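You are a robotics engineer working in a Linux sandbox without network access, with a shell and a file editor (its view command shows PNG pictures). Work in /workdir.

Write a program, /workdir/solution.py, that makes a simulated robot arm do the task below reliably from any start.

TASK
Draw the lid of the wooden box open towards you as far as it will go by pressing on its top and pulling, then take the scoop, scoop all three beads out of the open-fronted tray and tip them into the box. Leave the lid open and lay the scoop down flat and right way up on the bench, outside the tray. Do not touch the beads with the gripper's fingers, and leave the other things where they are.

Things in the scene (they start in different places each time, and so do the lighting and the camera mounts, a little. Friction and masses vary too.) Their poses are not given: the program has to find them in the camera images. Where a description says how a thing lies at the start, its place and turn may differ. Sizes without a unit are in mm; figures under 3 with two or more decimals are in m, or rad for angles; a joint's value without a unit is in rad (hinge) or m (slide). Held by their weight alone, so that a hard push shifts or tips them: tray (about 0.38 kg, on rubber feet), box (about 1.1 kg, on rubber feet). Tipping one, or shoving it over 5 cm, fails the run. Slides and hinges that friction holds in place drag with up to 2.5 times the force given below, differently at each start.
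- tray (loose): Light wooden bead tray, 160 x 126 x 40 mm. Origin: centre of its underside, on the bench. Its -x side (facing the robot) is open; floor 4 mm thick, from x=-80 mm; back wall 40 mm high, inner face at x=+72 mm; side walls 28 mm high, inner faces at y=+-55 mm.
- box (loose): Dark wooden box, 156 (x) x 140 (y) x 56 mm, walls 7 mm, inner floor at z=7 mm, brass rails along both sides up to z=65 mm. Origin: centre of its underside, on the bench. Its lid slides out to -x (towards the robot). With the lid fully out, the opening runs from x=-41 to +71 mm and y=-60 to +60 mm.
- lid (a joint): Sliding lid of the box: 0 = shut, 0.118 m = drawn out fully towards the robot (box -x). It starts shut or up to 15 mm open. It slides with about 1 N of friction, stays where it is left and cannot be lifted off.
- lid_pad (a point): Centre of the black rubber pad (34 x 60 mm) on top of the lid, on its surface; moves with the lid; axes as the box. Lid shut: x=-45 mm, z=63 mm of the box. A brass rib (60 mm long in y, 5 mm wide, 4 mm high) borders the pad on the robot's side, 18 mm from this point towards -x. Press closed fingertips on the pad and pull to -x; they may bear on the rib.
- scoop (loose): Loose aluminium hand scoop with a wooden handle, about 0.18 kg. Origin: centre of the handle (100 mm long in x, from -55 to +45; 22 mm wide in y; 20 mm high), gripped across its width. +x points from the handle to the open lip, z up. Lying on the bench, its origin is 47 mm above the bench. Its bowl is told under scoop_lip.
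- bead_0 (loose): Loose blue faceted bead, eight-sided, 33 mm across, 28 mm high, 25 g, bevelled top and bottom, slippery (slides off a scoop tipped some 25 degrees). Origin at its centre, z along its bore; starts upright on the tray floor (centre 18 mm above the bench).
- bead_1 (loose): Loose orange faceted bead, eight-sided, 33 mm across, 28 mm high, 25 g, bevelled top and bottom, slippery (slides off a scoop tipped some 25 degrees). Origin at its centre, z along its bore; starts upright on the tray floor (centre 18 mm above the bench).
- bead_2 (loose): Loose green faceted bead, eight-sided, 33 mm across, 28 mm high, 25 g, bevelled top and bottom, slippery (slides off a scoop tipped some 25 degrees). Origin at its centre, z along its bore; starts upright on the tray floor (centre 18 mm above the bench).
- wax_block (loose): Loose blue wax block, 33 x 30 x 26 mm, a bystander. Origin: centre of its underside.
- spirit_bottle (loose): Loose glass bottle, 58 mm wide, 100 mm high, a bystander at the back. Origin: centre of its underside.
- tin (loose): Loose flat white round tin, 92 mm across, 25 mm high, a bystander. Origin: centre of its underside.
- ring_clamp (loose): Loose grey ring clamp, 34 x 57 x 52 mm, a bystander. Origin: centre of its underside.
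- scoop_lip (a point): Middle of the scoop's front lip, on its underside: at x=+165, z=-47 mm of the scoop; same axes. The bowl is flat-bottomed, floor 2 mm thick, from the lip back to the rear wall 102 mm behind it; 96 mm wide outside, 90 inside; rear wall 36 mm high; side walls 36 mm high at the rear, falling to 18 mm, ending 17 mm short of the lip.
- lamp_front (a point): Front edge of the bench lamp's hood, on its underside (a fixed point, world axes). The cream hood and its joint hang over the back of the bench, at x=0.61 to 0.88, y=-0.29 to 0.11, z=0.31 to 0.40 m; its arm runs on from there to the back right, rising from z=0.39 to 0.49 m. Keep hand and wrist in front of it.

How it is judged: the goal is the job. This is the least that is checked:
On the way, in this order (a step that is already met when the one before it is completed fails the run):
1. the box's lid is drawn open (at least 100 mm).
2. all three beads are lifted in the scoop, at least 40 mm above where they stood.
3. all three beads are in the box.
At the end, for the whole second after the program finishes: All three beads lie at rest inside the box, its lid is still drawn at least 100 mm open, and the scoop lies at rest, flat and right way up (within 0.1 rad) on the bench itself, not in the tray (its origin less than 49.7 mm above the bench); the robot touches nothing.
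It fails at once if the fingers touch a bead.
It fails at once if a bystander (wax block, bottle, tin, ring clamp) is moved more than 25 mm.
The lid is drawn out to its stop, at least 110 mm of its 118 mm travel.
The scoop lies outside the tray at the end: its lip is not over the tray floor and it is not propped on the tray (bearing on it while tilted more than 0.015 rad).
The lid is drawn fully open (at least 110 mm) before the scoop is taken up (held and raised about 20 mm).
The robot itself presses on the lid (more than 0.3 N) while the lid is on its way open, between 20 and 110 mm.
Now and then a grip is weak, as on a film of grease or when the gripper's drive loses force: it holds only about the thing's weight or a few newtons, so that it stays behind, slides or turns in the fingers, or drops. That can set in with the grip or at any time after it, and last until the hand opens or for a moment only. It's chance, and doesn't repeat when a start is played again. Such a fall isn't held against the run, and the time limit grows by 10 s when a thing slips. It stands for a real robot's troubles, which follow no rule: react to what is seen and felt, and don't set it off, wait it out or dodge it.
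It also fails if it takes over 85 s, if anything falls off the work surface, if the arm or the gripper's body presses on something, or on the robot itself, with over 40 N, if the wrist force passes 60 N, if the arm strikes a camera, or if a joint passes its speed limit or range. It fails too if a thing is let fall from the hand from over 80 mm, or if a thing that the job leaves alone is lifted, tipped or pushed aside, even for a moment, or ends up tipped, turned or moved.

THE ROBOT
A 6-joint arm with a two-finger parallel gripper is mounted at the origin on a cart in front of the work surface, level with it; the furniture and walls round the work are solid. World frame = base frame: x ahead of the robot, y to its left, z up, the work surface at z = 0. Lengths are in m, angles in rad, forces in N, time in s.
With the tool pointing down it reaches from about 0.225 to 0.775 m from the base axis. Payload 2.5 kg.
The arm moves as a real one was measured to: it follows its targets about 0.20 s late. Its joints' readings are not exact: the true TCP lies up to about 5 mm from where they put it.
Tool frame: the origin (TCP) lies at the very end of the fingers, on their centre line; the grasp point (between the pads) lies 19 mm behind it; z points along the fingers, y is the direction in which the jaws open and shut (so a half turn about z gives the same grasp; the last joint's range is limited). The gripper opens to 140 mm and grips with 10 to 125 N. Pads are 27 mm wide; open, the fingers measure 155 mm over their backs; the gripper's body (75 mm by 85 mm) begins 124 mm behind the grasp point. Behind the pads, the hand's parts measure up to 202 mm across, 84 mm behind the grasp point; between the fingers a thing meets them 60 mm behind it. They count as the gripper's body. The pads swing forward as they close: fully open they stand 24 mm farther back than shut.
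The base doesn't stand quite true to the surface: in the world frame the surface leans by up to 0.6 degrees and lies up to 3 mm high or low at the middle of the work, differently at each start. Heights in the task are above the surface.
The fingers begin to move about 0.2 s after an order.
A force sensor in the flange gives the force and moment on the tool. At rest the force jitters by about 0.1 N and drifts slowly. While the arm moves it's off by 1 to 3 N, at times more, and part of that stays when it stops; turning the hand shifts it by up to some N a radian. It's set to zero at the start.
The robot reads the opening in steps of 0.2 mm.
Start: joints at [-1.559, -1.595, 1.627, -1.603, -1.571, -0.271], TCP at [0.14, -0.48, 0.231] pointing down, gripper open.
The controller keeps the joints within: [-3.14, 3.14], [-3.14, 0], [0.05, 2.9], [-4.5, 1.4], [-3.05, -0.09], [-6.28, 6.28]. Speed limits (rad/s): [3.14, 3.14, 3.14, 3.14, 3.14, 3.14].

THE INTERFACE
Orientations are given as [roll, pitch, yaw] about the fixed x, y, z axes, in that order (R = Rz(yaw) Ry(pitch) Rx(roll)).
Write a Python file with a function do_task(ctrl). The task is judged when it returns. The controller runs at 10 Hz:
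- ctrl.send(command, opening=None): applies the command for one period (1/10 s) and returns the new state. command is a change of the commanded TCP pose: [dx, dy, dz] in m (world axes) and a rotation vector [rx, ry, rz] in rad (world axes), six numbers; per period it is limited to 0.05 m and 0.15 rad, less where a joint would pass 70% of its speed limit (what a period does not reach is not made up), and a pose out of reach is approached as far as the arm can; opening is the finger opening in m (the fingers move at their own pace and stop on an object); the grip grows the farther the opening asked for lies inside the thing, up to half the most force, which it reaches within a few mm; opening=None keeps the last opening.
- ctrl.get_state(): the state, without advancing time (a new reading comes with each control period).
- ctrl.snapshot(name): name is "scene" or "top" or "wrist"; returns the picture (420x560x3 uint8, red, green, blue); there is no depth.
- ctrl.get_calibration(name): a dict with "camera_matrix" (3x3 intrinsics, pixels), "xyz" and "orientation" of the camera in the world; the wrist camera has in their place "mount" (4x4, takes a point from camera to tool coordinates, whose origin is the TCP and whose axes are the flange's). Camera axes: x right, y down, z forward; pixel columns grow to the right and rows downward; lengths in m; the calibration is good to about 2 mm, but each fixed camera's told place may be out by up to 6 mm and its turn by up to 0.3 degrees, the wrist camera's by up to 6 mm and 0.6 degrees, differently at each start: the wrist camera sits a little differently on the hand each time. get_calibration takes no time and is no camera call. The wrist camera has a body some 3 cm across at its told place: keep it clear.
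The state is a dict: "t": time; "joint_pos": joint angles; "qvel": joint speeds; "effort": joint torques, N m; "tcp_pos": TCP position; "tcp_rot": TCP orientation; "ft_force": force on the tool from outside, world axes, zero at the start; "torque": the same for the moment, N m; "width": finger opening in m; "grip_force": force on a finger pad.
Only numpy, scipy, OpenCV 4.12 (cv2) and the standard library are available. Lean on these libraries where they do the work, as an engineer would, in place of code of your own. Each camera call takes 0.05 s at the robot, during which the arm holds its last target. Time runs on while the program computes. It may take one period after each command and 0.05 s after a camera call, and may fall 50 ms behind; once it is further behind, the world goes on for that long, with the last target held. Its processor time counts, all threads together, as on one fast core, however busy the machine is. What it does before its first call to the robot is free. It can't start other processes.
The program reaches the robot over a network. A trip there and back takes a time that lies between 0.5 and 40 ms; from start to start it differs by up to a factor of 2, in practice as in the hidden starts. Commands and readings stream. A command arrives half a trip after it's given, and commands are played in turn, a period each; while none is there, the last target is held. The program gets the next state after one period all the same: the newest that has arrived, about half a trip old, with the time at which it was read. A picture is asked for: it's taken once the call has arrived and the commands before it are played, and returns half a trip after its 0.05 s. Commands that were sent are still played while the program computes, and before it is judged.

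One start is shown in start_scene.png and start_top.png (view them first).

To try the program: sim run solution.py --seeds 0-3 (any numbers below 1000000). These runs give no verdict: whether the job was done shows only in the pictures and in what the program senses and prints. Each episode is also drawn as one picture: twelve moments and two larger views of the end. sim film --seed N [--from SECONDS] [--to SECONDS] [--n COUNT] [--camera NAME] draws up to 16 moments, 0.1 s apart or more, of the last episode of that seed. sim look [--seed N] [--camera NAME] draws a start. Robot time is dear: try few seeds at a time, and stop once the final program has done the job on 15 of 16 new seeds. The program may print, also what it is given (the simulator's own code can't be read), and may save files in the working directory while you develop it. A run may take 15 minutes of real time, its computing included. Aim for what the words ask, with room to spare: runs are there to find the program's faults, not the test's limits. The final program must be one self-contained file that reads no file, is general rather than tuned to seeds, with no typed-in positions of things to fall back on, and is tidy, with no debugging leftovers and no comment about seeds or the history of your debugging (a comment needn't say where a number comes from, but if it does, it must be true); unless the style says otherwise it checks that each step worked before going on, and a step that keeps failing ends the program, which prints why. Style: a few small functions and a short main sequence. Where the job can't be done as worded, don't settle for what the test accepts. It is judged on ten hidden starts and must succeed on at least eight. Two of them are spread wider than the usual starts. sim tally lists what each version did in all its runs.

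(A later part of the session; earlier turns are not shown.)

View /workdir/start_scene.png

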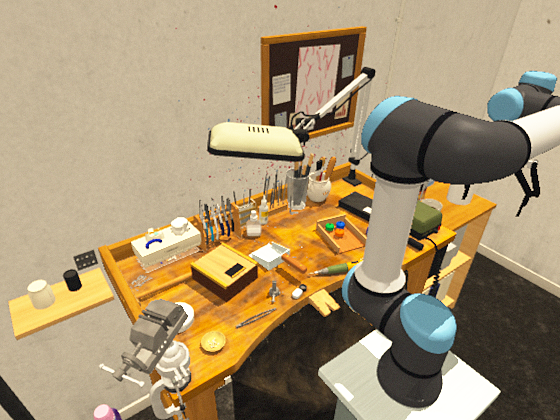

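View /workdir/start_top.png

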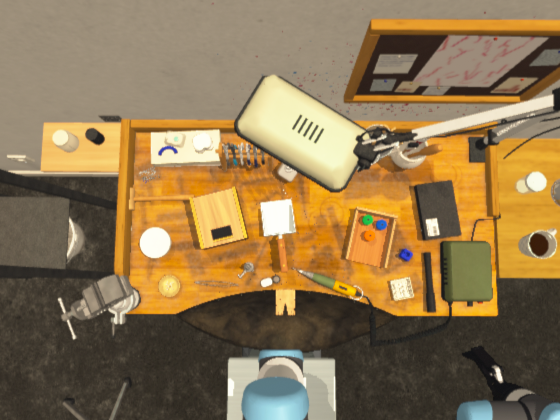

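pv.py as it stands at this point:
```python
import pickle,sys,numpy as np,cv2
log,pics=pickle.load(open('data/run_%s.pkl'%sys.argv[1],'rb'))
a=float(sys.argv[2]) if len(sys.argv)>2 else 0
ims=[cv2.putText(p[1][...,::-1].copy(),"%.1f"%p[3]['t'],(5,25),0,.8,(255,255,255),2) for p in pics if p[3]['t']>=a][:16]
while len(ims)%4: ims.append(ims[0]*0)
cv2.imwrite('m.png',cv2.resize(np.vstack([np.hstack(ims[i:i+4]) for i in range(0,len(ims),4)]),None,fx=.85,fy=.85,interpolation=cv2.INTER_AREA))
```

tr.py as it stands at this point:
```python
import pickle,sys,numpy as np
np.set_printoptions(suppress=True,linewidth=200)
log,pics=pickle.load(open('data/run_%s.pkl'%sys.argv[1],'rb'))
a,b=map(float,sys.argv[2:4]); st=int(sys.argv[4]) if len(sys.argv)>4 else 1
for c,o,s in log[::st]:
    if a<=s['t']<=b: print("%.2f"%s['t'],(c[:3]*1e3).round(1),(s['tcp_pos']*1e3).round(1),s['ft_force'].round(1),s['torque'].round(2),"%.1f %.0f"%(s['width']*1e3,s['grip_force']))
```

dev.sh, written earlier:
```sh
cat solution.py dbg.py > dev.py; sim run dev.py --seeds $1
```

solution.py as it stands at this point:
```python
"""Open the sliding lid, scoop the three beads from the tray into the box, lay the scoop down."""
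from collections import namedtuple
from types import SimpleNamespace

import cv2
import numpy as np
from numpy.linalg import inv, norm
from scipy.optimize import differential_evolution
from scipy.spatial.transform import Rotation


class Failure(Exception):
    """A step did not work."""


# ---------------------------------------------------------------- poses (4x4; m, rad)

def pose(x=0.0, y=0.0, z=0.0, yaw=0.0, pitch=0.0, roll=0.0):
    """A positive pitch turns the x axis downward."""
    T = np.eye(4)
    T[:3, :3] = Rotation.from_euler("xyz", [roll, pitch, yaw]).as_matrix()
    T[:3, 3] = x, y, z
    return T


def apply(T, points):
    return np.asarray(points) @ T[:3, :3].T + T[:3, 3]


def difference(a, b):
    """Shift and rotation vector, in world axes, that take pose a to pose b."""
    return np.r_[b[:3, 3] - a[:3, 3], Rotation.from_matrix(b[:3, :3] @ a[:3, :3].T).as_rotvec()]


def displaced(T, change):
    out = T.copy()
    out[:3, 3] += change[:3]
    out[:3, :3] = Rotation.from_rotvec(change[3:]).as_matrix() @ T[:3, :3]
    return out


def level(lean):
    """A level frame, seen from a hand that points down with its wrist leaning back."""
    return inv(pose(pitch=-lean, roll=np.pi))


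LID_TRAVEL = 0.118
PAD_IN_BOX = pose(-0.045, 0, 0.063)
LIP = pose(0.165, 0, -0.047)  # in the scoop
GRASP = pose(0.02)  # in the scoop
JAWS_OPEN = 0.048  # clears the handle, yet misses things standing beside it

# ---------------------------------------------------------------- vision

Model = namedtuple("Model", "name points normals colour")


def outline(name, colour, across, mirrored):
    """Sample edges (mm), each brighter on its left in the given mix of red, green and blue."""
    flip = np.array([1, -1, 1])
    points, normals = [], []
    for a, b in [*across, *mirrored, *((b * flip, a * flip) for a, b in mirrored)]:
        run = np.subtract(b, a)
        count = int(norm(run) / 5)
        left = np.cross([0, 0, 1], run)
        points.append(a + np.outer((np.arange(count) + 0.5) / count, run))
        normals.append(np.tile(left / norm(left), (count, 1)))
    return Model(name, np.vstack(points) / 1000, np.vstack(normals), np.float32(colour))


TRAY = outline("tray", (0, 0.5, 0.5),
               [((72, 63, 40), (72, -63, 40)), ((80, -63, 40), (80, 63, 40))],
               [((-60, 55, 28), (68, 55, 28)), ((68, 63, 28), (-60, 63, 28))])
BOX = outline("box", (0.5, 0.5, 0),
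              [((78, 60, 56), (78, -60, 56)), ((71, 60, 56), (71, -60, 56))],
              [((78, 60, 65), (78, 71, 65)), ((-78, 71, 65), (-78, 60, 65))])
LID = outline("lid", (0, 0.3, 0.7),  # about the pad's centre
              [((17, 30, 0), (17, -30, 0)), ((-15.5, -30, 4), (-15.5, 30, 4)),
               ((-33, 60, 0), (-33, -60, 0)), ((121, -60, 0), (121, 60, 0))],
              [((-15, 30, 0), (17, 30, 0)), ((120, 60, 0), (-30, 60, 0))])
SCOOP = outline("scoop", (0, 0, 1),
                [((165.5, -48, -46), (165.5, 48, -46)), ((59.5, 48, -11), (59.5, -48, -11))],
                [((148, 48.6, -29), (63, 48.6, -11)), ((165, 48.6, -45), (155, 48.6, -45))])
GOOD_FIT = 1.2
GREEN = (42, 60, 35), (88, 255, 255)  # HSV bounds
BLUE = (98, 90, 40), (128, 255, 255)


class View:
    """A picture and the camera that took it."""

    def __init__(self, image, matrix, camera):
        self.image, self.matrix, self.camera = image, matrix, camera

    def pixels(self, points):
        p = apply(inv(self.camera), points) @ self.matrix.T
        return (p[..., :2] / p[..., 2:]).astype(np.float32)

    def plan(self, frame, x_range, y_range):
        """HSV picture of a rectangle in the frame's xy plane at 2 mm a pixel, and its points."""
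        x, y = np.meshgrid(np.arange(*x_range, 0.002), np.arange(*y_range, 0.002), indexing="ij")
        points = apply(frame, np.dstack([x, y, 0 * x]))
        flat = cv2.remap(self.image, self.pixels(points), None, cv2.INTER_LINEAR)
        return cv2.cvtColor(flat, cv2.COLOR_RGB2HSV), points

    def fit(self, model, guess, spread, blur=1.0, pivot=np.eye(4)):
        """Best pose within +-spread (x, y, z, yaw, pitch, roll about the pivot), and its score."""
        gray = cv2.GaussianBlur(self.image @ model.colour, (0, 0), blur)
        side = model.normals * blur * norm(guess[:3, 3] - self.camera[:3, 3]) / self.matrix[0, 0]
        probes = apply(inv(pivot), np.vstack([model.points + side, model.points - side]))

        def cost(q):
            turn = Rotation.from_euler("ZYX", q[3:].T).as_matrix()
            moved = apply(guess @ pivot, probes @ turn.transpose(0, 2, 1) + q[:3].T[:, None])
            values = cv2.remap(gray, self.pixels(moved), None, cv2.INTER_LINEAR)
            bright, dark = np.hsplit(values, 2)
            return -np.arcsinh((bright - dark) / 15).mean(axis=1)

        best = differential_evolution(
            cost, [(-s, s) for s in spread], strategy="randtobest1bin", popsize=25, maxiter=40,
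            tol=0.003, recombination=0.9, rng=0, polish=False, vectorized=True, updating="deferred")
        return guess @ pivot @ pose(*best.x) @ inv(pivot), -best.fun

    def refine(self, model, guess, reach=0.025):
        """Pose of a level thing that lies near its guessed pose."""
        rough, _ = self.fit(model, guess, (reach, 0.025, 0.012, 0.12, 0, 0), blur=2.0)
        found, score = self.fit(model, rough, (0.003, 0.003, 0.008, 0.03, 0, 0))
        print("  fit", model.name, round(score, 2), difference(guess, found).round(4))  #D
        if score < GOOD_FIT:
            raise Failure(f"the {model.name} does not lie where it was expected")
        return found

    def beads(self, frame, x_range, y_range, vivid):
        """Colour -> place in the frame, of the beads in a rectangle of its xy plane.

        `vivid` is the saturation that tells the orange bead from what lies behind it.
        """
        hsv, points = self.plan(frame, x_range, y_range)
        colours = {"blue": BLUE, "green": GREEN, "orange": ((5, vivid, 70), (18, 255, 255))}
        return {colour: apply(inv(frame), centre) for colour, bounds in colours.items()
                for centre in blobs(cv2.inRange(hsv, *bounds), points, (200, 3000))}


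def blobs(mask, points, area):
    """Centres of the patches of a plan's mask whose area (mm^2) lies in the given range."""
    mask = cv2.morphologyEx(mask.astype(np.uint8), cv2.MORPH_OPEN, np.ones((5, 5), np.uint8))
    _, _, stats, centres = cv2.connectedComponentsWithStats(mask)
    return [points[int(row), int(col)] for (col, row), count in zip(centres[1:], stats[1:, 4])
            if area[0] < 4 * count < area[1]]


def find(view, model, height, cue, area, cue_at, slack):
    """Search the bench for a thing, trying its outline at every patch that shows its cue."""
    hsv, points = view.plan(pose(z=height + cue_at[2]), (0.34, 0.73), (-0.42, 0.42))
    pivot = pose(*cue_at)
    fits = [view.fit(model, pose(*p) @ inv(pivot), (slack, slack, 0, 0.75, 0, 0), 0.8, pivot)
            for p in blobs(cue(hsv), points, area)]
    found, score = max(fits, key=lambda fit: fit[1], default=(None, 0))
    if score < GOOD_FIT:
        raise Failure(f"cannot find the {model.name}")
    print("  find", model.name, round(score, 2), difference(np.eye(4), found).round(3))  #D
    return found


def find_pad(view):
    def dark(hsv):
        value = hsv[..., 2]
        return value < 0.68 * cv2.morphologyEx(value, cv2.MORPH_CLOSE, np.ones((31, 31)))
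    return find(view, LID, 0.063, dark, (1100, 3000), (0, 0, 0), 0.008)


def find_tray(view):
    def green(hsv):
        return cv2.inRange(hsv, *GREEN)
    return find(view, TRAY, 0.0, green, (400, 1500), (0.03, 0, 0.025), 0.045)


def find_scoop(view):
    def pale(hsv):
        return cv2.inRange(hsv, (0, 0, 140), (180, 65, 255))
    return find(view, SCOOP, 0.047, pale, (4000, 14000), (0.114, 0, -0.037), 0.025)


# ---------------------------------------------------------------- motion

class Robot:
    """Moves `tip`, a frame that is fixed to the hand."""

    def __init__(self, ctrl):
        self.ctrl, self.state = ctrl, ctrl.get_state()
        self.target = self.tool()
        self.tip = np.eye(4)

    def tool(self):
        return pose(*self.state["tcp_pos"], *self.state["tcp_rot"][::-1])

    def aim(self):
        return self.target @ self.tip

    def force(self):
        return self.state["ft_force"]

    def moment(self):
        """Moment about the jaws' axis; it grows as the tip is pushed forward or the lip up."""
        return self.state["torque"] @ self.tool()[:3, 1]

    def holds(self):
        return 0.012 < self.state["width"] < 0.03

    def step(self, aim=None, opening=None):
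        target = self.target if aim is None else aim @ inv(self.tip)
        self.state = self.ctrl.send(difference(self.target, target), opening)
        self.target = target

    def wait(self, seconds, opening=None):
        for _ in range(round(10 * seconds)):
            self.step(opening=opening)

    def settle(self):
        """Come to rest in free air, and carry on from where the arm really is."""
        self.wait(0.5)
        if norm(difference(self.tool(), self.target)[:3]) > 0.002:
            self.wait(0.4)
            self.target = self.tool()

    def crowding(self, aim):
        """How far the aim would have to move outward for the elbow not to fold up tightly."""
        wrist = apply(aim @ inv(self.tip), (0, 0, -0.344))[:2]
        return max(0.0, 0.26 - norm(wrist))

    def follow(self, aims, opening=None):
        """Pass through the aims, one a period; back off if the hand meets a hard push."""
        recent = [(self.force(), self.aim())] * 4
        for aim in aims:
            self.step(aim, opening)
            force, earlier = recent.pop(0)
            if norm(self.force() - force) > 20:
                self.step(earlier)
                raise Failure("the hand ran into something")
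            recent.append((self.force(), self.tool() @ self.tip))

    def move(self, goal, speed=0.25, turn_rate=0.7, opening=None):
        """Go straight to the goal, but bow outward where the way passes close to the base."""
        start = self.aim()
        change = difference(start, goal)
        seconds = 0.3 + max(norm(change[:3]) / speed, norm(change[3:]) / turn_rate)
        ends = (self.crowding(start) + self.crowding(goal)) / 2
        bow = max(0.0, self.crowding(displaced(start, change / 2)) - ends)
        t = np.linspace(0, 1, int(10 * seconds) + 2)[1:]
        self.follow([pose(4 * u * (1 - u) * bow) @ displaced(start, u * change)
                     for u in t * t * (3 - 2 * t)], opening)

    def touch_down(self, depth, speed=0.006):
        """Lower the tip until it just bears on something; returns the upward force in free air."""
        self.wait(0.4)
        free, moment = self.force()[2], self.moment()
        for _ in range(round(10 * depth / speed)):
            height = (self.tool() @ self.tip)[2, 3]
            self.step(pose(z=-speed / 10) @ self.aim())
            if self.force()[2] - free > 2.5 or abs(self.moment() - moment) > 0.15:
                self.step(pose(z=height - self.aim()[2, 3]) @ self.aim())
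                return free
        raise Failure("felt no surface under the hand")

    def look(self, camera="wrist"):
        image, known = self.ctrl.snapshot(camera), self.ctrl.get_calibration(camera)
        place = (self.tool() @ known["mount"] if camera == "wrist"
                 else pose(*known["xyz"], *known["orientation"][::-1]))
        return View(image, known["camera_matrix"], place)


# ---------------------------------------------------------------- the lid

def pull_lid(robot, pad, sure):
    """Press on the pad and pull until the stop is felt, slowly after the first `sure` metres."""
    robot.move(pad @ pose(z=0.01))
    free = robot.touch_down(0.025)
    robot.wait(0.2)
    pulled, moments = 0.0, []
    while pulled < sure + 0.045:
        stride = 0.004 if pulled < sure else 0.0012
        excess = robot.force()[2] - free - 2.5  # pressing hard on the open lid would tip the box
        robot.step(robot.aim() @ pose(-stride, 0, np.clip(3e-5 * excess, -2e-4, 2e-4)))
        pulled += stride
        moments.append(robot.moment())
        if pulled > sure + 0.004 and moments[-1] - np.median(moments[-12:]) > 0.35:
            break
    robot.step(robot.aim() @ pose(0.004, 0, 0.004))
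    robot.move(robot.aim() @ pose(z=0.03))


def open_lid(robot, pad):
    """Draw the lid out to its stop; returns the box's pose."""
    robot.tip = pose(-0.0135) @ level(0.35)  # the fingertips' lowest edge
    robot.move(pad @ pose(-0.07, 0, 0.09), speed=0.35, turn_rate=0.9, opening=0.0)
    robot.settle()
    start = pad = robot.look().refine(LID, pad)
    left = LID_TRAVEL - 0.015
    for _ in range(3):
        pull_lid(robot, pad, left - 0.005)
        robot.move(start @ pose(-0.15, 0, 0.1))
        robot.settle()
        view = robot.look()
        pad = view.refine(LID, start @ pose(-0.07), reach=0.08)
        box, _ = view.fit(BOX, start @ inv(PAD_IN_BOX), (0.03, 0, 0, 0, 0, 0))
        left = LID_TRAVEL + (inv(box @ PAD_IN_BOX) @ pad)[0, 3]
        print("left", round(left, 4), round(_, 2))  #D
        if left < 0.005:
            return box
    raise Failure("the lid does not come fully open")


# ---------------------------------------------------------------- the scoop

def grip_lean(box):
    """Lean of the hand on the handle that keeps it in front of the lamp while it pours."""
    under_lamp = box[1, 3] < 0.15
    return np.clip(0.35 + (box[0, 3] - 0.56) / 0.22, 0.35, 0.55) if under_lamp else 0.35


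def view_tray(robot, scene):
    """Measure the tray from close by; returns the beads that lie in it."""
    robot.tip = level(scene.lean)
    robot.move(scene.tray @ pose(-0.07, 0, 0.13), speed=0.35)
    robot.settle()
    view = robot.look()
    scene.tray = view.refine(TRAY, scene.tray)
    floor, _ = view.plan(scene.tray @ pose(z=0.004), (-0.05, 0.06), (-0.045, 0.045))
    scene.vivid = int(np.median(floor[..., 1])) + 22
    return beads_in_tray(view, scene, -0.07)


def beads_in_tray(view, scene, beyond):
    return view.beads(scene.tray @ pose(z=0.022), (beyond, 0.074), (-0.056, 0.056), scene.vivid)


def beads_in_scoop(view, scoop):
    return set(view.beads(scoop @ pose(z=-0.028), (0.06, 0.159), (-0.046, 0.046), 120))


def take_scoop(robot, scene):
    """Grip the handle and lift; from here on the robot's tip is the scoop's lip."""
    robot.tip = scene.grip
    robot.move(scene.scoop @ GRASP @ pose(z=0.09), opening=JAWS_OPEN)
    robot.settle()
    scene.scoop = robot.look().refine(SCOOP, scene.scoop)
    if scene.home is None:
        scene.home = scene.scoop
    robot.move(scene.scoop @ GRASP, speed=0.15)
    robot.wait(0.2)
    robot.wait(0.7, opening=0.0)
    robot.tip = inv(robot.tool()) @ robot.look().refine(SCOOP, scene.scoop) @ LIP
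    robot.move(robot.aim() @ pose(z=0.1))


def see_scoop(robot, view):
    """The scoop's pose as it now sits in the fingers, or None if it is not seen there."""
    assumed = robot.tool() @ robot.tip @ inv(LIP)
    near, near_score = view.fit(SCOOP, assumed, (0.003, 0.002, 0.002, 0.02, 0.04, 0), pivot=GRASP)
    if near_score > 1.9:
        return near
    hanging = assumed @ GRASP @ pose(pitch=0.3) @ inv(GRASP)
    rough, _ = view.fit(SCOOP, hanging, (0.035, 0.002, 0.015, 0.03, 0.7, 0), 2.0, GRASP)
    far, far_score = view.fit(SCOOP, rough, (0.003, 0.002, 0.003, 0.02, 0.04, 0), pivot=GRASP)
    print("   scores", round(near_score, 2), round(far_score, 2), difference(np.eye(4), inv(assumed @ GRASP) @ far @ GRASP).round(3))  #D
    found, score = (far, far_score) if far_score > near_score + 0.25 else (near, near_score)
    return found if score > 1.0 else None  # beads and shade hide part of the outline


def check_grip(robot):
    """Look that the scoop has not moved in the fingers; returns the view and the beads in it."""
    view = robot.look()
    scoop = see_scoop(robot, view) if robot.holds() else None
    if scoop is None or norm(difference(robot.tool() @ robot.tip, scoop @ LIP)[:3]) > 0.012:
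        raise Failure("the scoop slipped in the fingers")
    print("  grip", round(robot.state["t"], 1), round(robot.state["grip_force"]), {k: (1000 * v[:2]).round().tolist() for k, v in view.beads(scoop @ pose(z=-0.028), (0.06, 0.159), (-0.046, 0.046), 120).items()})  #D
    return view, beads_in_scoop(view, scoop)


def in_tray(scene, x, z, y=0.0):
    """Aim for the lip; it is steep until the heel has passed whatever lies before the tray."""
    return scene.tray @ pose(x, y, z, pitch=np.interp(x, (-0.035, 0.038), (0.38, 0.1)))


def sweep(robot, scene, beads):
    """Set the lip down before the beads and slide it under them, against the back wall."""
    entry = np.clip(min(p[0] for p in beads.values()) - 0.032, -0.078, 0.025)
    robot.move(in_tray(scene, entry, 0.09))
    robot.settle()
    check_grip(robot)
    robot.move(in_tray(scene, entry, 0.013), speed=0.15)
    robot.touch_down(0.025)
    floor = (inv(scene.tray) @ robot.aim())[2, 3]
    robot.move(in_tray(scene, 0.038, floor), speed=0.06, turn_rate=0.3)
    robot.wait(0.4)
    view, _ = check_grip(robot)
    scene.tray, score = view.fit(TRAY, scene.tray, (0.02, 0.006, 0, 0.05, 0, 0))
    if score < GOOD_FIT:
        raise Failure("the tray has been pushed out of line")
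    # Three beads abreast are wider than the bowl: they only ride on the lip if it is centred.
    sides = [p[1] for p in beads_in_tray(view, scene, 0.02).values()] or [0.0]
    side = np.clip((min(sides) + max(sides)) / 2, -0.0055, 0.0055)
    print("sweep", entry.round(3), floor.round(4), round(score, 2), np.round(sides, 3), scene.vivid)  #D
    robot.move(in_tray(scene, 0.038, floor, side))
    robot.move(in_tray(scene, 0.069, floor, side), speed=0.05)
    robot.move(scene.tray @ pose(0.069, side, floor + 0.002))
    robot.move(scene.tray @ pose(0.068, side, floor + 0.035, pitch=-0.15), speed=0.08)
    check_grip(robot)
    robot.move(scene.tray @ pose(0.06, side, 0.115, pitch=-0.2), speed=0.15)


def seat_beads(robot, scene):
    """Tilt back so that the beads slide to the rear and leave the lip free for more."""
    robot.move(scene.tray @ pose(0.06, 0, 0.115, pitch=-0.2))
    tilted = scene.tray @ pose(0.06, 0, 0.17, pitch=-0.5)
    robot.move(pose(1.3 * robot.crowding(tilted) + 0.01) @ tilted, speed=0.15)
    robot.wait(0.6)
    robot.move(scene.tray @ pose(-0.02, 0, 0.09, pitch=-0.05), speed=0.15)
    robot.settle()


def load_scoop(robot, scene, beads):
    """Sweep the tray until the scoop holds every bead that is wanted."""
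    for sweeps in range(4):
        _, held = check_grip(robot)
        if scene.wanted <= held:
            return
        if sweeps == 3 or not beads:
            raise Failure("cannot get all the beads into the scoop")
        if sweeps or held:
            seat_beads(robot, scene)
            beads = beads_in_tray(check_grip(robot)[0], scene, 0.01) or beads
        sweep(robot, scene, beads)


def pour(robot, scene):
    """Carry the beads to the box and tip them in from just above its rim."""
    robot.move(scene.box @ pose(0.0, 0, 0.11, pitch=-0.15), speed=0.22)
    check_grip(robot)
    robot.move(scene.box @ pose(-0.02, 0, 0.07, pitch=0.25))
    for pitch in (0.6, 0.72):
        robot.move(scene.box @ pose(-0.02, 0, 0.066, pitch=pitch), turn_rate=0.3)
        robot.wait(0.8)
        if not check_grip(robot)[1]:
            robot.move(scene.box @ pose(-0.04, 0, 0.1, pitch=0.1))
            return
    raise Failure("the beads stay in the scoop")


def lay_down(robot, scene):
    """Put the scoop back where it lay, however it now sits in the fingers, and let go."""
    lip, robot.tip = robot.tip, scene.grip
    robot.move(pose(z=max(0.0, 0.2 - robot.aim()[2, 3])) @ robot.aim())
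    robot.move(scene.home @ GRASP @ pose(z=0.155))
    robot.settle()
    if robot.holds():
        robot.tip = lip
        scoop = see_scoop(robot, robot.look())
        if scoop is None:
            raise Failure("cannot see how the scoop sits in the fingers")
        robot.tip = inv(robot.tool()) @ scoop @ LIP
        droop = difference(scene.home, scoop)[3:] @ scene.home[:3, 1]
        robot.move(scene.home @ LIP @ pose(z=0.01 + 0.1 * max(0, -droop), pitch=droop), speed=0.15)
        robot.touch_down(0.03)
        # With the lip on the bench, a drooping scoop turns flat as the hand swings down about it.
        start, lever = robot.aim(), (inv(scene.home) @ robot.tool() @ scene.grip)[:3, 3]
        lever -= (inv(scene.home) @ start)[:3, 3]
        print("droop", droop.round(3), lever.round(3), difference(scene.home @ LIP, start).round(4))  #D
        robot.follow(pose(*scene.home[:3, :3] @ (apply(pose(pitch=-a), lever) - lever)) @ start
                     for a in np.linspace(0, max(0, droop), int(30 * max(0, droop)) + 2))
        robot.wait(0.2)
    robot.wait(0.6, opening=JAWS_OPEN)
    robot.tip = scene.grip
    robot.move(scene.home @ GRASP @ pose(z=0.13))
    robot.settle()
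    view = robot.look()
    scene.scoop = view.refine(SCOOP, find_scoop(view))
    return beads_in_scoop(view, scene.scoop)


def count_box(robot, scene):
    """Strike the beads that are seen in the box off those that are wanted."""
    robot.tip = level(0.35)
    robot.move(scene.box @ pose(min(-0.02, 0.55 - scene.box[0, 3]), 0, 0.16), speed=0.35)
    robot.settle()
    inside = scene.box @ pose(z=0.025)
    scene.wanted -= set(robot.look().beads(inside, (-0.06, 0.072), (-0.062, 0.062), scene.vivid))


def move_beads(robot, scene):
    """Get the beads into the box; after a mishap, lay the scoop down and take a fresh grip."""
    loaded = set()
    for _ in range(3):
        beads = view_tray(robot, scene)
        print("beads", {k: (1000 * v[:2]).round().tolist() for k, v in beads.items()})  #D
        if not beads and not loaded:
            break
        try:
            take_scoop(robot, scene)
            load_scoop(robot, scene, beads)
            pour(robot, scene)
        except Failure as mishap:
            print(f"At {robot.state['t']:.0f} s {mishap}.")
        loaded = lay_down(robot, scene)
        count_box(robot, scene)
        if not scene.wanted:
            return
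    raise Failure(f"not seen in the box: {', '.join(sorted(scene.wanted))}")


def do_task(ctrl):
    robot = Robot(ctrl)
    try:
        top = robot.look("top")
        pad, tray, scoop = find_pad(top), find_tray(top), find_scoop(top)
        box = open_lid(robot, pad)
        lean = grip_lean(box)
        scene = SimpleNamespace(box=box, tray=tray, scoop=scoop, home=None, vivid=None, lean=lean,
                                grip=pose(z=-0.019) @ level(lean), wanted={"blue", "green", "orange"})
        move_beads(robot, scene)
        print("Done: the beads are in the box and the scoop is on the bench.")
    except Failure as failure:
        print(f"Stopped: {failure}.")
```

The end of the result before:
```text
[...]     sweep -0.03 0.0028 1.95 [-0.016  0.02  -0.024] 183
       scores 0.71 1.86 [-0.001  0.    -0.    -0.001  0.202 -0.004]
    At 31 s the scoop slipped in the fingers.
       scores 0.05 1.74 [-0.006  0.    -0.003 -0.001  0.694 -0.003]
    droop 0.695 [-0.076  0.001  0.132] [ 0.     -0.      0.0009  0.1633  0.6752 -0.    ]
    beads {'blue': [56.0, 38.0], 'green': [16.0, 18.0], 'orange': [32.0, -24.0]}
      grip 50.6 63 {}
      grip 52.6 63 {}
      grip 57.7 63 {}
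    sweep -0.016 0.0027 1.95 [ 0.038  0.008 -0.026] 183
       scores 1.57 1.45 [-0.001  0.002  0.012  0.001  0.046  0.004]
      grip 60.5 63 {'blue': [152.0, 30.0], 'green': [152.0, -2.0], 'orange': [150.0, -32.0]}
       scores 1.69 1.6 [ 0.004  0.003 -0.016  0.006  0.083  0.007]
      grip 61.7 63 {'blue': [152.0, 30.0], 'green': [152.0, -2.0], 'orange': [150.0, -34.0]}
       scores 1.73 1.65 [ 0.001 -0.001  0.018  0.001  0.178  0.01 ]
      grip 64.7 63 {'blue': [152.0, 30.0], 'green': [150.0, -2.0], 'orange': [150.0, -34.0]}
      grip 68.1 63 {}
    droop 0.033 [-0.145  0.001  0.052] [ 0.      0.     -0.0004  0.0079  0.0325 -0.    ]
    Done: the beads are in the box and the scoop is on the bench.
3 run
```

```bash
cd /workdir; python3 pv.py 391972 29; python3 tr.py 391972 45.8 49
```

View /workdir/m.png

```text
45.86 [  0.   -0.  -10.2] [476.6  12.2 114.1] [-1.2  2.1  1.1] [-0.14  0.61 -0.03] 48.1 0
45.96 [  0.   -0.  -12.4] [476.7  12.1 107.7] [-0.8  1.8  0.9] [-0.14  0.62 -0.01] 48.1 0
46.06 [  0.   -0.  -13.5] [476.8  12.   98.2] [-1.4  2.   1.2] [-0.13  0.63 -0.01] 48.1 0
46.16 [  0.   -0.  -13.5] [476.9  12.   86.6] [-0.5  1.1  1.8] [-0.14  0.63 -0.01] 48.1 0
46.26 [  0.   -0.  -12.4] [477.   11.9  73.9] [-1.4  1.3  0.3] [-0.14  0.64 -0.  ] 48.1 0
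46.36 [  0.   -0.  -10.2] [477.   11.9  61.1] [-0.9  1.6 -0.1] [-0.16  0.64 -0.01] 48.1 0
46.46 [ 0.  -0.  -6.9] [476.9  11.9  49.3] [-0.3  0.2  0.5] [-0.15  0.66 -0.  ] 48.1 0
46.56 [ 0.  -0.  -2.6] [476.8  12.   39.6] [-1.5  1.4 -1.6] [-0.14  0.66 -0.01] 48.1 0
46.66 [0. 0. 0.] [476.7  11.9  33.1] [-1.   2.2 -0.6] [-0.14  0.66 -0.01] 48.1 0
46.76 [0. 0. 0.] [476.6  12.   29.7] [-1.6  2.2  0.4] [-0.15  0.65 -0.01] 48.1 0
46.86 [0. 0. 0.] [476.6  12.   28.3] [-0.9  1.7  0.7] [-0.14  0.64 -0.01] 48.1 0
46.96 [0. 0. 0.] [476.6  12.   27.8] [-0.8  1.6  0.8] [-0.15  0.64 -0.01] 48.1 0
47.06 [0. 0. 0.] [476.6  12.   27.7] [-0.5  1.9  0.9] [-0.14  0.64 -0.01] 29.8 0
47.16 [0. 0. 0.] [476.8  12.   27.8] [-1.7  1.6  3.1] [0.04 0.49 0.02] 20.0 62
47.26 [0. 0. 0.] [476.8  12.   27.8] [-1.1  2.4  1.3] [0.12 0.59 0.04] 20.0 62
47.36 [0. 0. 0.] [476.7  12.   27.6] [-0.6  1.3  0.2] [-0.05  0.54 -0.03] 21.4 19
47.46 [0. 0. 0.] [476.7  12.   27.6] [-0.5  1.3  0.9] [-0.04  0.53 -0.03] 21.5 13
47.70 [0.  0.  4.3] [476.6  12.   27.6] [-0.6  1.8  0.4] [-0.04  0.6  -0.01] 21.5 13
47.80 [ 0.   0.  11.3] [476.4  12.1  29.1] [-0.9  1.6 -1.3] [-0.15  0.75 -0.03] 21.5 13
47.90 [ 0.  0. 16.] [476.5  12.1  34.6] [-1.2  2.6 -1.2] [-0.13  0.73 -0.02] 21.5 11
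48.00 [ 0.   0.  18.4] [476.6  12.   45. ] [-0.8  1.4 -2. ] [-0.09  0.72 -0.02] 21.5 9
48.10 [ 0.   0.  18.4] [476.9  11.9  59.5] [ 0.3  0.7 -1.3] [-0.14  0.72 -0.  ] 20.7 13
48.20 [ 0.  0. 16.] [477.2  11.7  76.3] [-1.9  2.1 -1.4] [-0.13  0.63 -0.02] 0.2 0
48.30 [ 0.   0.  11.3] [477.4  11.7  93.2] [-1.2  2.5  1. ] [-0.13  0.62 -0.01] 0.0 0
48.40 [0.  0.  4.3] [477.3  11.7 108.1] [0.3 2.3 1.7] [-0.13  0.61 -0.  ] 0.0 0
48.57 [0. 0. 4.] [477.   11.8 122.7] [-0.2  1.5  0.4] [-0.13  0.62 -0.01] 0.0 0
48.67 [ 0.   0.  10.1] [476.8  12.  127.2] [-1.6  2.4 -1.2] [-0.12  0.65 -0.02] 0.0 0
48.77 [ 0.   0.  13.2] [476.6  12.  133.4] [-1.   2.7 -1.2] [-0.14  0.67 -0.  ] 0.0 0
48.87 [ 0.   0.  13.2] [476.7  12.  142.7] [-1.4  1.6 -0.5] [-0.13  0.65 -0.01] 0.0 0
48.97 [ 0.   0.  10.1] [476.9  11.9 154.3] [-1.1  3.1 -0.2] [-0.14  0.64 -0.01] 0.0 0
```

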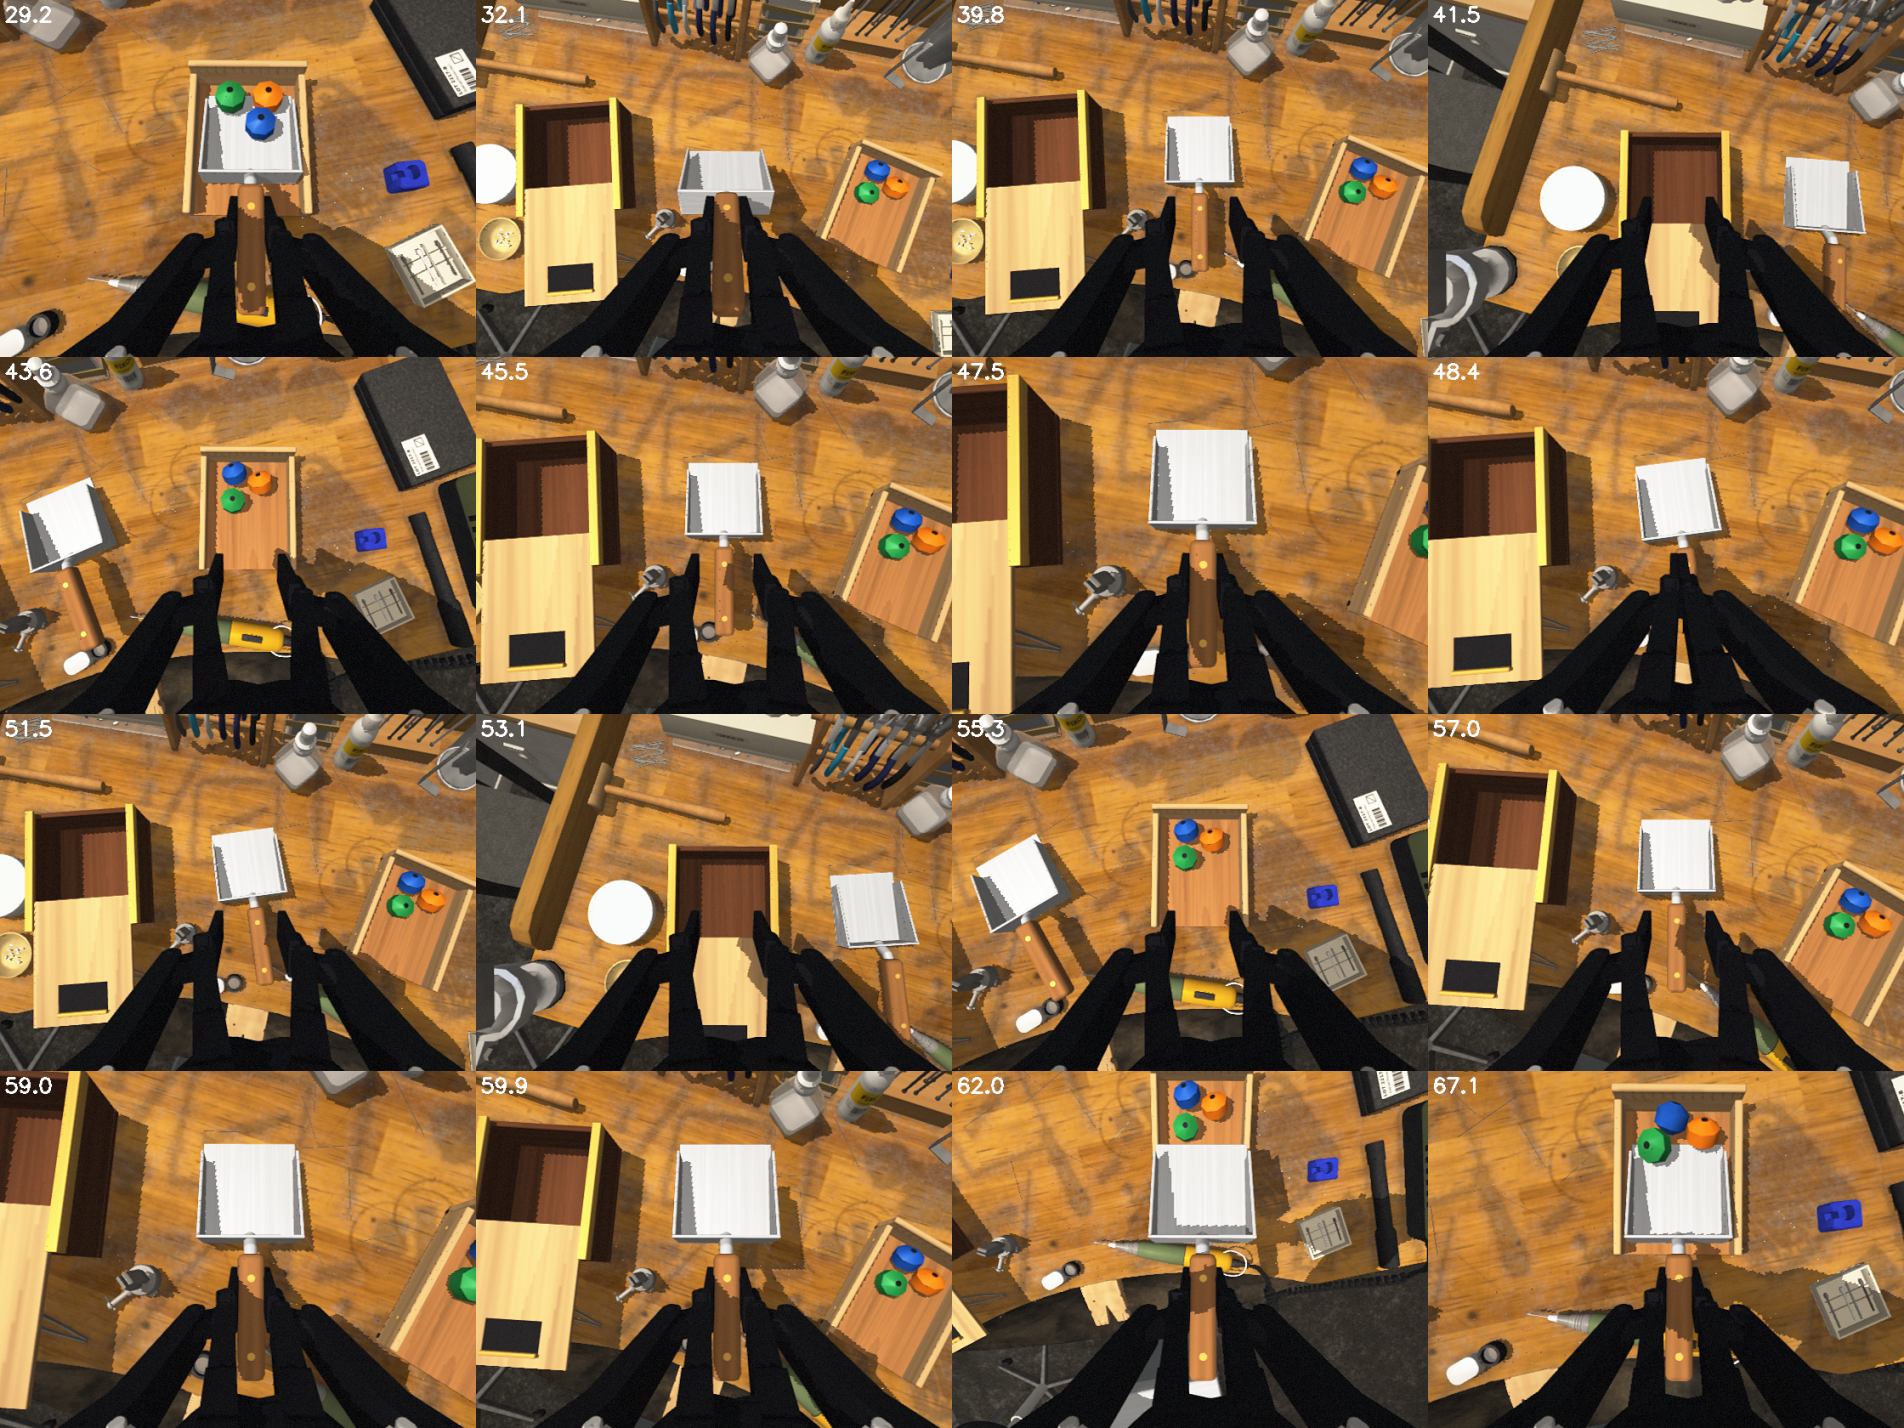

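```bash
cd /workdir; python3 - <<'E'
s=open('solution.py').read()
def R(a,b):
    global s
    assert a in s,a
    s=s.replace(a,b)
def B(a,b,new):
    global s
    i=s.index(a); j=s.index(b,i) if b else len(s); s=s[:i]+new+s[j:]
R("from types import","from contextlib import suppress\nfrom types import")
R("popsize=25, maxiter=40,\n            tol=0.003, recombination=0.9, rng=0, polish=False, vectorized=True, updating=\"deferred\")",
  "popsize=25,\n            maxiter=5 * np.count_nonzero(spread) ** 2 + 10, tol=0.003, recombination=0.9, rng=0,\n            polish=False, vectorized=True, updating=\"deferred\")")
R('''def level(lean):''','''def upright(T):
    """The pose with its pitch and roll taken out."""
    return pose(*T[:3, 3], yaw=np.arctan2(T[1, 0], T[0, 0]))


def level(lean):''')
R("GRASP = pose(0.02)  # in the scoop\n","GRASP = pose(0.02)  # in the scoop\nBOWL = pose(0.114, 0, -0.037)  # in the scoop\n")
B("def find_scoop","# ------",'''def pale(hsv):
    return cv2.inRange(hsv, (0, 0, 110), (180, 65, 255))


def find_scoop(view):
    return find(view, SCOOP, 0.047, pale, (4000, 14000), BOWL[:3, 3], 0.025)


def locate_scoop(view, guess, reach=0.02):
    """Pose of the loose scoop near a guess, and its score; it may be propped on something."""
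    fits = []
    for start, lift, tilt in ((upright(guess @ BOWL), 0.012, 0.0), (guess @ BOWL, 2 * reach, 1.0)):
        spread = (reach, reach, lift, 25 * reach * 0.6, 25 * reach * tilt, 15 * reach * tilt)
        rough, _ = view.fit(SCOOP, start @ inv(BOWL), spread, 2.0, BOWL)
        fine = (0.003, 0.003, 0.008, 0.03, 0.06 * tilt, 0.06 * tilt)
        found, score = view.fit(SCOOP, rough, fine, pivot=BOWL)
        fits.append((found, score - 0.2 * tilt))
        print("  locate", round(score, 2), found[:3, 3].round(3), Rotation.from_matrix(found[:3, :3]).as_euler("ZYX").round(2))  #D
        if score > 2.1:
            break
    return max(fits, key=lambda fit: fit[1])


''')
R('''        self.tip = np.eye(4)

''','''        self.tip = np.eye(4)
        self.mind_grip = False

''')
R('''        self.target = target

''','''        self.target = target
        if self.mind_grip and self.state["grip_force"] < 25:
            raise Failure("the grip went weak")

''')
B("def view_tray","def beads_in_tray",'''def view_tray(robot, scene):
    """Measure the tray and the beads in it from close by."""
    robot.tip = level(scene.lean)
    robot.move(scene.tray @ pose(-0.07, 0, 0.14), speed=0.35)
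    robot.settle()
    view = robot.look()
    scene.tray = view.refine(TRAY, scene.tray)
    if scene.vivid is None:
        floor, _ = view.plan(scene.tray @ pose(z=0.004), (-0.05, 0.06), (-0.045, 0.045))
        scene.vivid = int(np.median(floor[..., 1])) + 22
    scene.beads = beads_in_tray(view, scene, -0.07)
    print("beads", {k: (1000 * v[:2]).round().tolist() for k, v in scene.beads.items()})  #D


''')
B("def take_scoop","def see_scoop",'''def measure_scoop(robot, guess):
    scoop, score = locate_scoop(robot.look(), guess)
    if score < GOOD_FIT:
        raise Failure("the scoop does not lie where it was expected")
    return scoop


def take_scoop(robot, scene):
    """Grip the handle and lift; from here on the robot's tip is the scoop's lip."""
    robot.tip = scene.grip
    robot.move(upright(scene.scoop @ GRASP) @ pose(z=0.09), opening=JAWS_OPEN)
    robot.settle()
    scoop = measure_scoop(robot, scene.scoop)
    if scene.home is None:
        scene.home = upright(scoop)
    robot.move(upright(scoop @ GRASP), speed=0.15)
    robot.wait(0.2)
    robot.wait(0.7, opening=0.0)
    scoop = measure_scoop(robot, scoop)
    robot.tip = inv(robot.tool()) @ scoop @ LIP
    robot.mind_grip = True
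    robot.wait(0.1)
    robot.move(pose(z=0.1) @ robot.aim())
    if scoop[2, 2] < np.cos(0.15):
        raise Failure("the scoop sits askew in the fingers")


''')
R('''    """The scoop's pose as it now sits in the fingers, or None if it is not seen there."""
''','''    """The scoop's pose as it now sits in the fingers, or None if it is not seen there."""
    if not robot.holds():
        return None
''')
R("see_scoop(robot, view) if robot.holds() else None","see_scoop(robot, view)")
B("def load_scoop","def pour",'''def load_scoop(robot, scene):
    """Sweep the tray until the scoop holds every bead that is wanted."""
    beads = scene.beads
    for sweeps in range(4):
        _, held = check_grip(robot)
        if scene.wanted <= held:
            return
        if sweeps == 3 or not beads:
            raise Failure("cannot get all the beads into the scoop")
        scene.beads = None
        if sweeps or held:
            seat_beads(robot, scene)
            beads = beads_in_tray(check_grip(robot)[0], scene, 0.01) or beads
        sweep(robot, scene, beads)


''')
R('''    robot.move(scene.box @ pose(0.0, 0, 0.11, pitch=-0.15), speed=0.22)
''','''    scene.beads, scene.poured = None, True
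    robot.move(scene.box @ pose(0.0, 0, 0.11, pitch=-0.15), speed=0.22)
''')
R('''            robot.move(scene.box @ pose(-0.04, 0, 0.1, pitch=0.1))
''','''            robot.move(scene.box @ pose(-0.03, 0, 0.1, pitch=0.1))
            robot.move(scene.home @ LIP @ pose(z=0.1))
''')
B("def lay_down","def count_box",'''def track_lip(robot):
    """Make the tip the lip as it now sits in the fingers; False if the scoop has dropped out."""
    robot.wait(0.3)
    scoop = see_scoop(robot, robot.look())
    if scoop is not None:
        robot.tip = inv(robot.tool()) @ scoop @ LIP
    return robot.holds()


def resting_place(robot, scene):
    """Bring the held scoop over where it lay, unless it can rest in the tray, where it is."""
    x, y, z = (inv(scene.tray) @ robot.aim())[:3, 3]
    if -0.01 < x < 0.08 and abs(y) < 0.012 and z < 0.03:
        return scene.tray @ pose(min(x, 0.066), y, 0.004) @ inv(LIP)
    lip, robot.tip = robot.tip, scene.grip
    if norm(difference(robot.aim(), scene.home @ GRASP)[:2]) > 0.02:
        robot.move(pose(z=max(0.0, 0.2 - robot.aim()[2, 3])) @ robot.aim())  # the scoop may hang
        robot.move(scene.home @ GRASP @ pose(z=0.155))
    robot.tip = lip
    return scene.home


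def lower_scoop(robot, scene, place):
    """Set the lip down, then swing the hand down about it, so that a drooping scoop turns flat."""
    lever = (inv(scene.grip) @ robot.tip)[:3, 3]
    droop = max(0.0, -np.arcsin((inv(scene.grip) @ robot.tip)[2, 0]))
    robot.tip = scene.grip
    arc = [place @ LIP @ pose(z=0.005) @ pose(*-apply(pose(pitch=-turn), lever))
           for turn in np.linspace(0, droop, int(25 * droop) + 2)]
    print("droop", round(droop, 3), lever.round(3))  #D
    with suppress(Failure):  # a weak grip hides the contact; the scoop is looked at afterwards
        robot.move(arc[0], speed=0.15)
        robot.follow(arc)
        robot.touch_down(0.012)


def search_scoop(robot, scene):
    """Look over the bench for a scoop that has dropped."""
    robot.tip = level(0.35)
    robot.move(pose(0.39, scene.home[1, 3], 0.22), speed=0.35)
    robot.settle()
    view = robot.look()
    hsv, points = view.plan(pose(z=0.04), (0.34, 0.73), (-0.42, 0.42))
    fits = [locate_scoop(view, pose(*p) @ inv(BOWL), reach=0.03)
            for p in blobs(pale(hsv), points, (3000, 18000))]
    scoop, score = max(fits, key=lambda fit: fit[1], default=(None, 0))
    if score < GOOD_FIT:
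        raise Failure("cannot find the dropped scoop")
    return scoop


def put_down(robot, scene):
    """Lay the scoop down, however it now sits in the fingers, let go, and see where it lies."""
    robot.mind_grip = False
    place = None
    if track_lip(robot):
        place = resting_place(robot, scene)
        if track_lip(robot):
            lower_scoop(robot, scene, place)
    robot.wait(0.5, opening=JAWS_OPEN)
    robot.tip = scene.grip
    robot.move(upright(robot.aim()) @ pose(z=max(0.02, 0.16 - robot.aim()[2, 3])))
    robot.settle()
    scoop, score = locate_scoop(robot.look(), scene.home if place is None else place)
    scene.scoop = scoop if score > 1.5 else search_scoop(robot, scene)


def scoop_is_home(scene):
    away = difference(scene.home, scene.scoop)
    return norm(away[:2]) < 0.03 and abs(away[2]) < 0.008 and norm(away[3:5]) < 0.05


''')
B("def move_beads",None,'''def move_beads(robot, scene):
    """Get the beads into the box; after a mishap, put the scoop down and take a fresh grip."""
    for _ in range(4):
        if scene.wanted and scene.beads is None:
            view_tray(robot, scene)
        if scene.poured and scene.wanted and not scene.beads and not scene.loaded:
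            break
        try:
            take_scoop(robot, scene)
            if scene.wanted:
                load_scoop(robot, scene)
                pour(robot, scene)
        except Failure as mishap:
            print(f"At {robot.state['t']:.0f} s {mishap}.")
        put_down(robot, scene)
        if scene.poured and scene.wanted:
            count_box(robot, scene)
        if not scene.wanted and scoop_is_home(scene):
            return
    raise Failure(f"not seen in the box: {', '.join(sorted(scene.wanted))}")


def do_task(ctrl):
    robot = Robot(ctrl)
    try:
        top = robot.look("top")
        pad, tray, scoop = find_pad(top), find_tray(top), find_scoop(top)
        box = open_lid(robot, pad)
        lean = grip_lean(box)
        scene = SimpleNamespace(
            box=box, tray=tray, scoop=scoop, lean=lean, grip=pose(z=-0.019) @ level(lean),
            home=None, vivid=None, beads=None, poured=False, loaded=False, wanted={"blue", "green", "orange"})
        move_beads(robot, scene)
        print("Done: the beads are in the box and the scoop is on the bench.")
    except Failure as failure:
        print(f"Stopped: {failure}.")
''')
open('solution.py','w').write(s)
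E
grep -n "loaded" solution.py
```

```text
584:        if scene.poured and scene.wanted and not scene.beads and not scene.loaded:
610:            home=None, vivid=None, beads=None, poured=False, loaded=False, wanted={"blue", "green", "orange"})
```

```bash
cd /workdir; python3 - <<'E'
s=open('solution.py').read()
def R(a,b):
    global s
    assert a in s,a
    s=s.replace(a,b)
R('''        raise Failure("cannot find the dropped scoop")
    return scoop
''','''        raise Failure("cannot find the dropped scoop")
    return view, scoop
''')
R('''    scoop, score = locate_scoop(robot.look(), scene.home if place is None else place)
    scene.scoop = scoop if score > 1.5 else search_scoop(robot, scene)
''','''    view = robot.look()
    scene.scoop, score = locate_scoop(view, place)
    if score < 1.5:
        view, scene.scoop = search_scoop(robot, scene)
    scene.loaded = beads_in_scoop(view, scene.scoop)
''')
R("    place = None\n","    place = scene.home\n")
open('solution.py','w').write(s)
E
echo '{391972:(3,999,.0),385267:(28,3,.03),403604:(75,999,.0216),394874:(160,3,.03),408858:(52,4,.0219)}' > inject.txt; sh dev.sh 0,3,5,6 | grep -v "find\|drawn\|fit "
```

```text
seed 0: ran (63.78 s, 1.39 s of it while the program computed)
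  peaks (forces smoothed over 0.04 s; joint_speed as a share of its limit): {'wrist_N': 8.65, 'joint_speed': 0.56}
  printed:
    inject (52, 4, 0.0219)
    key 408858
    left -0.0019 1.52
    beads {'blue': [2.0, -4.0], 'green': [50.0, -24.0], 'orange': [50.0, 18.0]}
      locate 2.48 [ 0.432 -0.007  0.05 ] [0.05 0.   0.  ]
      locate 2.37 [ 0.433 -0.008  0.05 ] [0.06 0.   0.  ]
      grip 18.8 62 {}
      grip 20.5 62 {}
    At 23 s the grip went weak.
    droop 0.007 [ 0.145  0.    -0.049]
      locate 2.48 [ 0.431 -0.007  0.051] [0.05 0.   0.  ]
    beads {'blue': [0.0, -4.0], 'green': [50.0, -24.0], 'orange': [48.0, 18.0]}
      locate 2.45 [ 0.431 -0.007  0.05 ] [0.05 0.   0.  ]
      locate 2.38 [ 0.432 -0.008  0.05 ] [0.06 0.   0.  ]
      grip 37.0 62 {}
      grip 38.7 62 {}
      grip 43.8 62 {}
    sweep -0.032 0.0047 1.52 [-0.006 -0.036  0.026] 181
       scores 1.56 1.47 [ 0.    -0.001  0.017  0.     0.186  0.005]
      grip 46.7 62 {'blue': [150.0, -2.0], 'green': [148.0, -34.0], 'orange': [148.0, 30.0]}
       scores 1.57 1.59 [-0.    -0.    -0.006 -0.001 -0.062  0.001]
      grip 47.8 62 {'blue': [148.0, -2.0], 'green': [148.0, -32.0], 'orange': [148.0, 30.0]}
       scores 1.63 1.66 [-0.    -0.001 -0.01  -0.    -0.11   0.005]
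      grip 49.8 62 {'blue': [150.0, -2.0], 'green': [148.0, -34.0], 'orange': [148.0, 30.0]}
      grip 53.2 63 {}
    droop 0.009 [ 0.145  0.    -0.049]
      locate 2.48 [ 0.43  -0.007  0.051] [0.05 0.   0.  ]
    Done: the beads are in the box and the scoop is on the bench.
seed 3: ran (47.03 s, 2.24 s of it while the program computed)
  peaks (forces smoothed over 0.04 s; joint_speed as a share of its limit): {'wrist_N': 8.17, 'joint_speed': 0.4}
  printed:
    inject (160, 3, 0.03)
    key 394874
    left -0.0007 1.31
    beads {'blue': [46.0, -22.0], 'green': [-2.0, -2.0], 'orange': [48.0, 20.0]}
      locate 2.41 [ 0.461 -0.023  0.049] [0.11 0.   0.  ]
      locate 2.27 [ 0.462 -0.022  0.048] [0.11 0.   0.  ]
      grip 20.5 62 {}
      grip 22.4 62 {}
      grip 27.8 63 {}
    sweep -0.034 0.0027 1.94 [-0.028  0.002  0.032] 182
       scores 1.52 1.09 [ 0.013 -0.002 -0.021  0.002  0.303  0.01 ]
      grip 30.6 62 {'blue': [150.0, -32.0], 'green': [150.0, 0.0], 'orange': [150.0, 32.0]}
       scores 1.62 1.44 [ 0.    -0.     0.013 -0.001  0.152  0.001]
      grip 31.7 62 {'blue': [150.0, -32.0], 'green': [150.0, 0.0], 'orange': [150.0, 32.0]}
       scores 1.65 1.56 [ 0.    -0.002  0.019  0.002  0.195  0.014]
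      grip 34.6 62 {'blue': [150.0, -32.0], 'green': [150.0, 0.0], 'orange': [150.0, 32.0]}
    At 36 s the grip went weak.
      locate 0.21 [0.448 0.014 0.062] [-0.11  0.    0.  ]
      locate 0.64 [ 0.466 -0.045  0.07 ] [ 0.25 -0.15  0.34]
      locate 1.17 [0.392 0.294 0.064] [0.31 0.   0.  ]
      locate 1.62 [0.388 0.355 0.017] [ 0.26 -0.11 -0.38]
      locate 1.43 [ 0.417 -0.33   0.092] [0.11 0.   0.  ]
      locate 2.12 [ 0.415 -0.339  0.053] [ 0.13 -0.18  0.22]
    beads {}
    Stopped: not seen in the box: blue, orange.
seed 5: stopped at 32.57 s: the force at the wrist passed 60 N (32.57 s, 2.2 s of it while the program computed)
  peaks (forces smoothed over 0.04 s; joint_speed as a share of its limit): {'wrist_N': 60.63, 'joint_speed': 0.43}
  printed:
    inject (28, 3, 0.03)
    key 385267
    left -0.002 1.94
    beads {'blue': [42.0, 18.0], 'green': [44.0, -20.0], 'orange': [6.0, 14.0]}
      locate 2.59 [ 0.455 -0.03   0.047] [-0.2  0.   0. ]
      locate 2.53 [ 0.456 -0.031  0.046] [-0.2  0.   0. ]
      grip 19.8 67 {}
    At 22 s the grip went weak.
      locate 0.16 [0.458 0.012 0.042] [-0.52  0.    0.  ]
      locate 0.16 [ 0.477 -0.052  0.124] [-0.19  0.42  0.21]
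      locate 1.31 [0.369 0.143 0.097] [0.31 0.   0.  ]
      locate 2.68 [0.366 0.156 0.022] [ 0.28 -0.39  0.01]
      locate 1.11 [0.374 0.29  0.06 ] [0.29 0.   0.  ]
      locate 1.69 [0.372 0.354 0.013] [ 0.28 -0.08 -0.41]
    beads {'blue': [42.0, 18.0], 'green': [44.0, -20.0], 'orange': [6.0, 14.0]}
      locate 1.58 [0.373 0.153 0.087] [0.32 0.   0.  ]
      locate 2.67 [0.366 0.158 0.02 ] [ 0.28 -0.4   0.  ]
      locate 1.08 [0.385 0.155 0.07 ] [0.34 0.   0.  ]
      locate 2.71 [0.367 0.156 0.019] [ 0.29 -0.4   0.01]
    At 32 s the hand ran into something.
seed 6: ran (67.98 s, 1.12 s of it while the program computed)
  peaks (forces smoothed over 0.04 s; joint_speed as a share of its limit): {'wrist_N': 7.38, 'joint_speed': 0.39}
  printed:
    inject (75, 999, 0.0216)
    key 403604
    left -0.001 1.75
    beads {'blue': [2.0, -20.0], 'green': [52.0, 20.0], 'orange': [44.0, -24.0]}
      locate 2.51 [ 0.436 -0.033  0.053] [-0.24  0.    0.  ]
      locate 2.43 [ 0.437 -0.035  0.053] [-0.23  0.    0.  ]
      grip 20.8 63 {}
      grip 22.8 63 {}
    At 27 s the grip went weak.
    droop 0.007 [ 0.146 -0.    -0.048]
      locate 2.15 [0.441 0.178 0.058] [0.12 0.   0.  ]
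    beads {'blue': [20.0, -18.0], 'green': [52.0, 20.0], 'orange': [54.0, -24.0]}
      locate 2.15 [0.441 0.178 0.057] [0.12 0.   0.  ]
      locate 2.15 [0.443 0.177 0.057] [0.12 0.   0.  ]
      grip 37.9 63 {'blue': [150.0, -18.0]}
      grip 41.7 63 {'blue': [78.0, -20.0]}
      grip 43.0 63 {'blue': [78.0, -20.0]}
      grip 47.6 63 {'blue': [78.0, -18.0]}
    sweep 0.018 0.0021 1.94 [ 0.018 -0.024] 183
       scores 1.9 1.81 [-0.002 -0.001 -0.001 -0.005 -0.14  -0.004]
      grip 50.5 63 {'blue': [78.0, -20.0], 'green': [146.0, 22.0], 'orange': [146.0, -22.0]}
      grip 51.6 63 {'blue': [78.0, -20.0], 'green': [146.0, 22.0], 'orange': [146.0, -22.0]}
      grip 54.3 63 {'blue': [78.0, -18.0], 'green': [146.0, 22.0], 'orange': [146.0, -22.0]}
      grip 57.6 63 {}
    droop 0.022 [ 0.145 -0.    -0.05 ]
      locate 2.5 [ 0.434 -0.033  0.054] [-0.23  0.    0.  ]
    Done: the beads are in the box and the scoop is on the bench.
4 run
```

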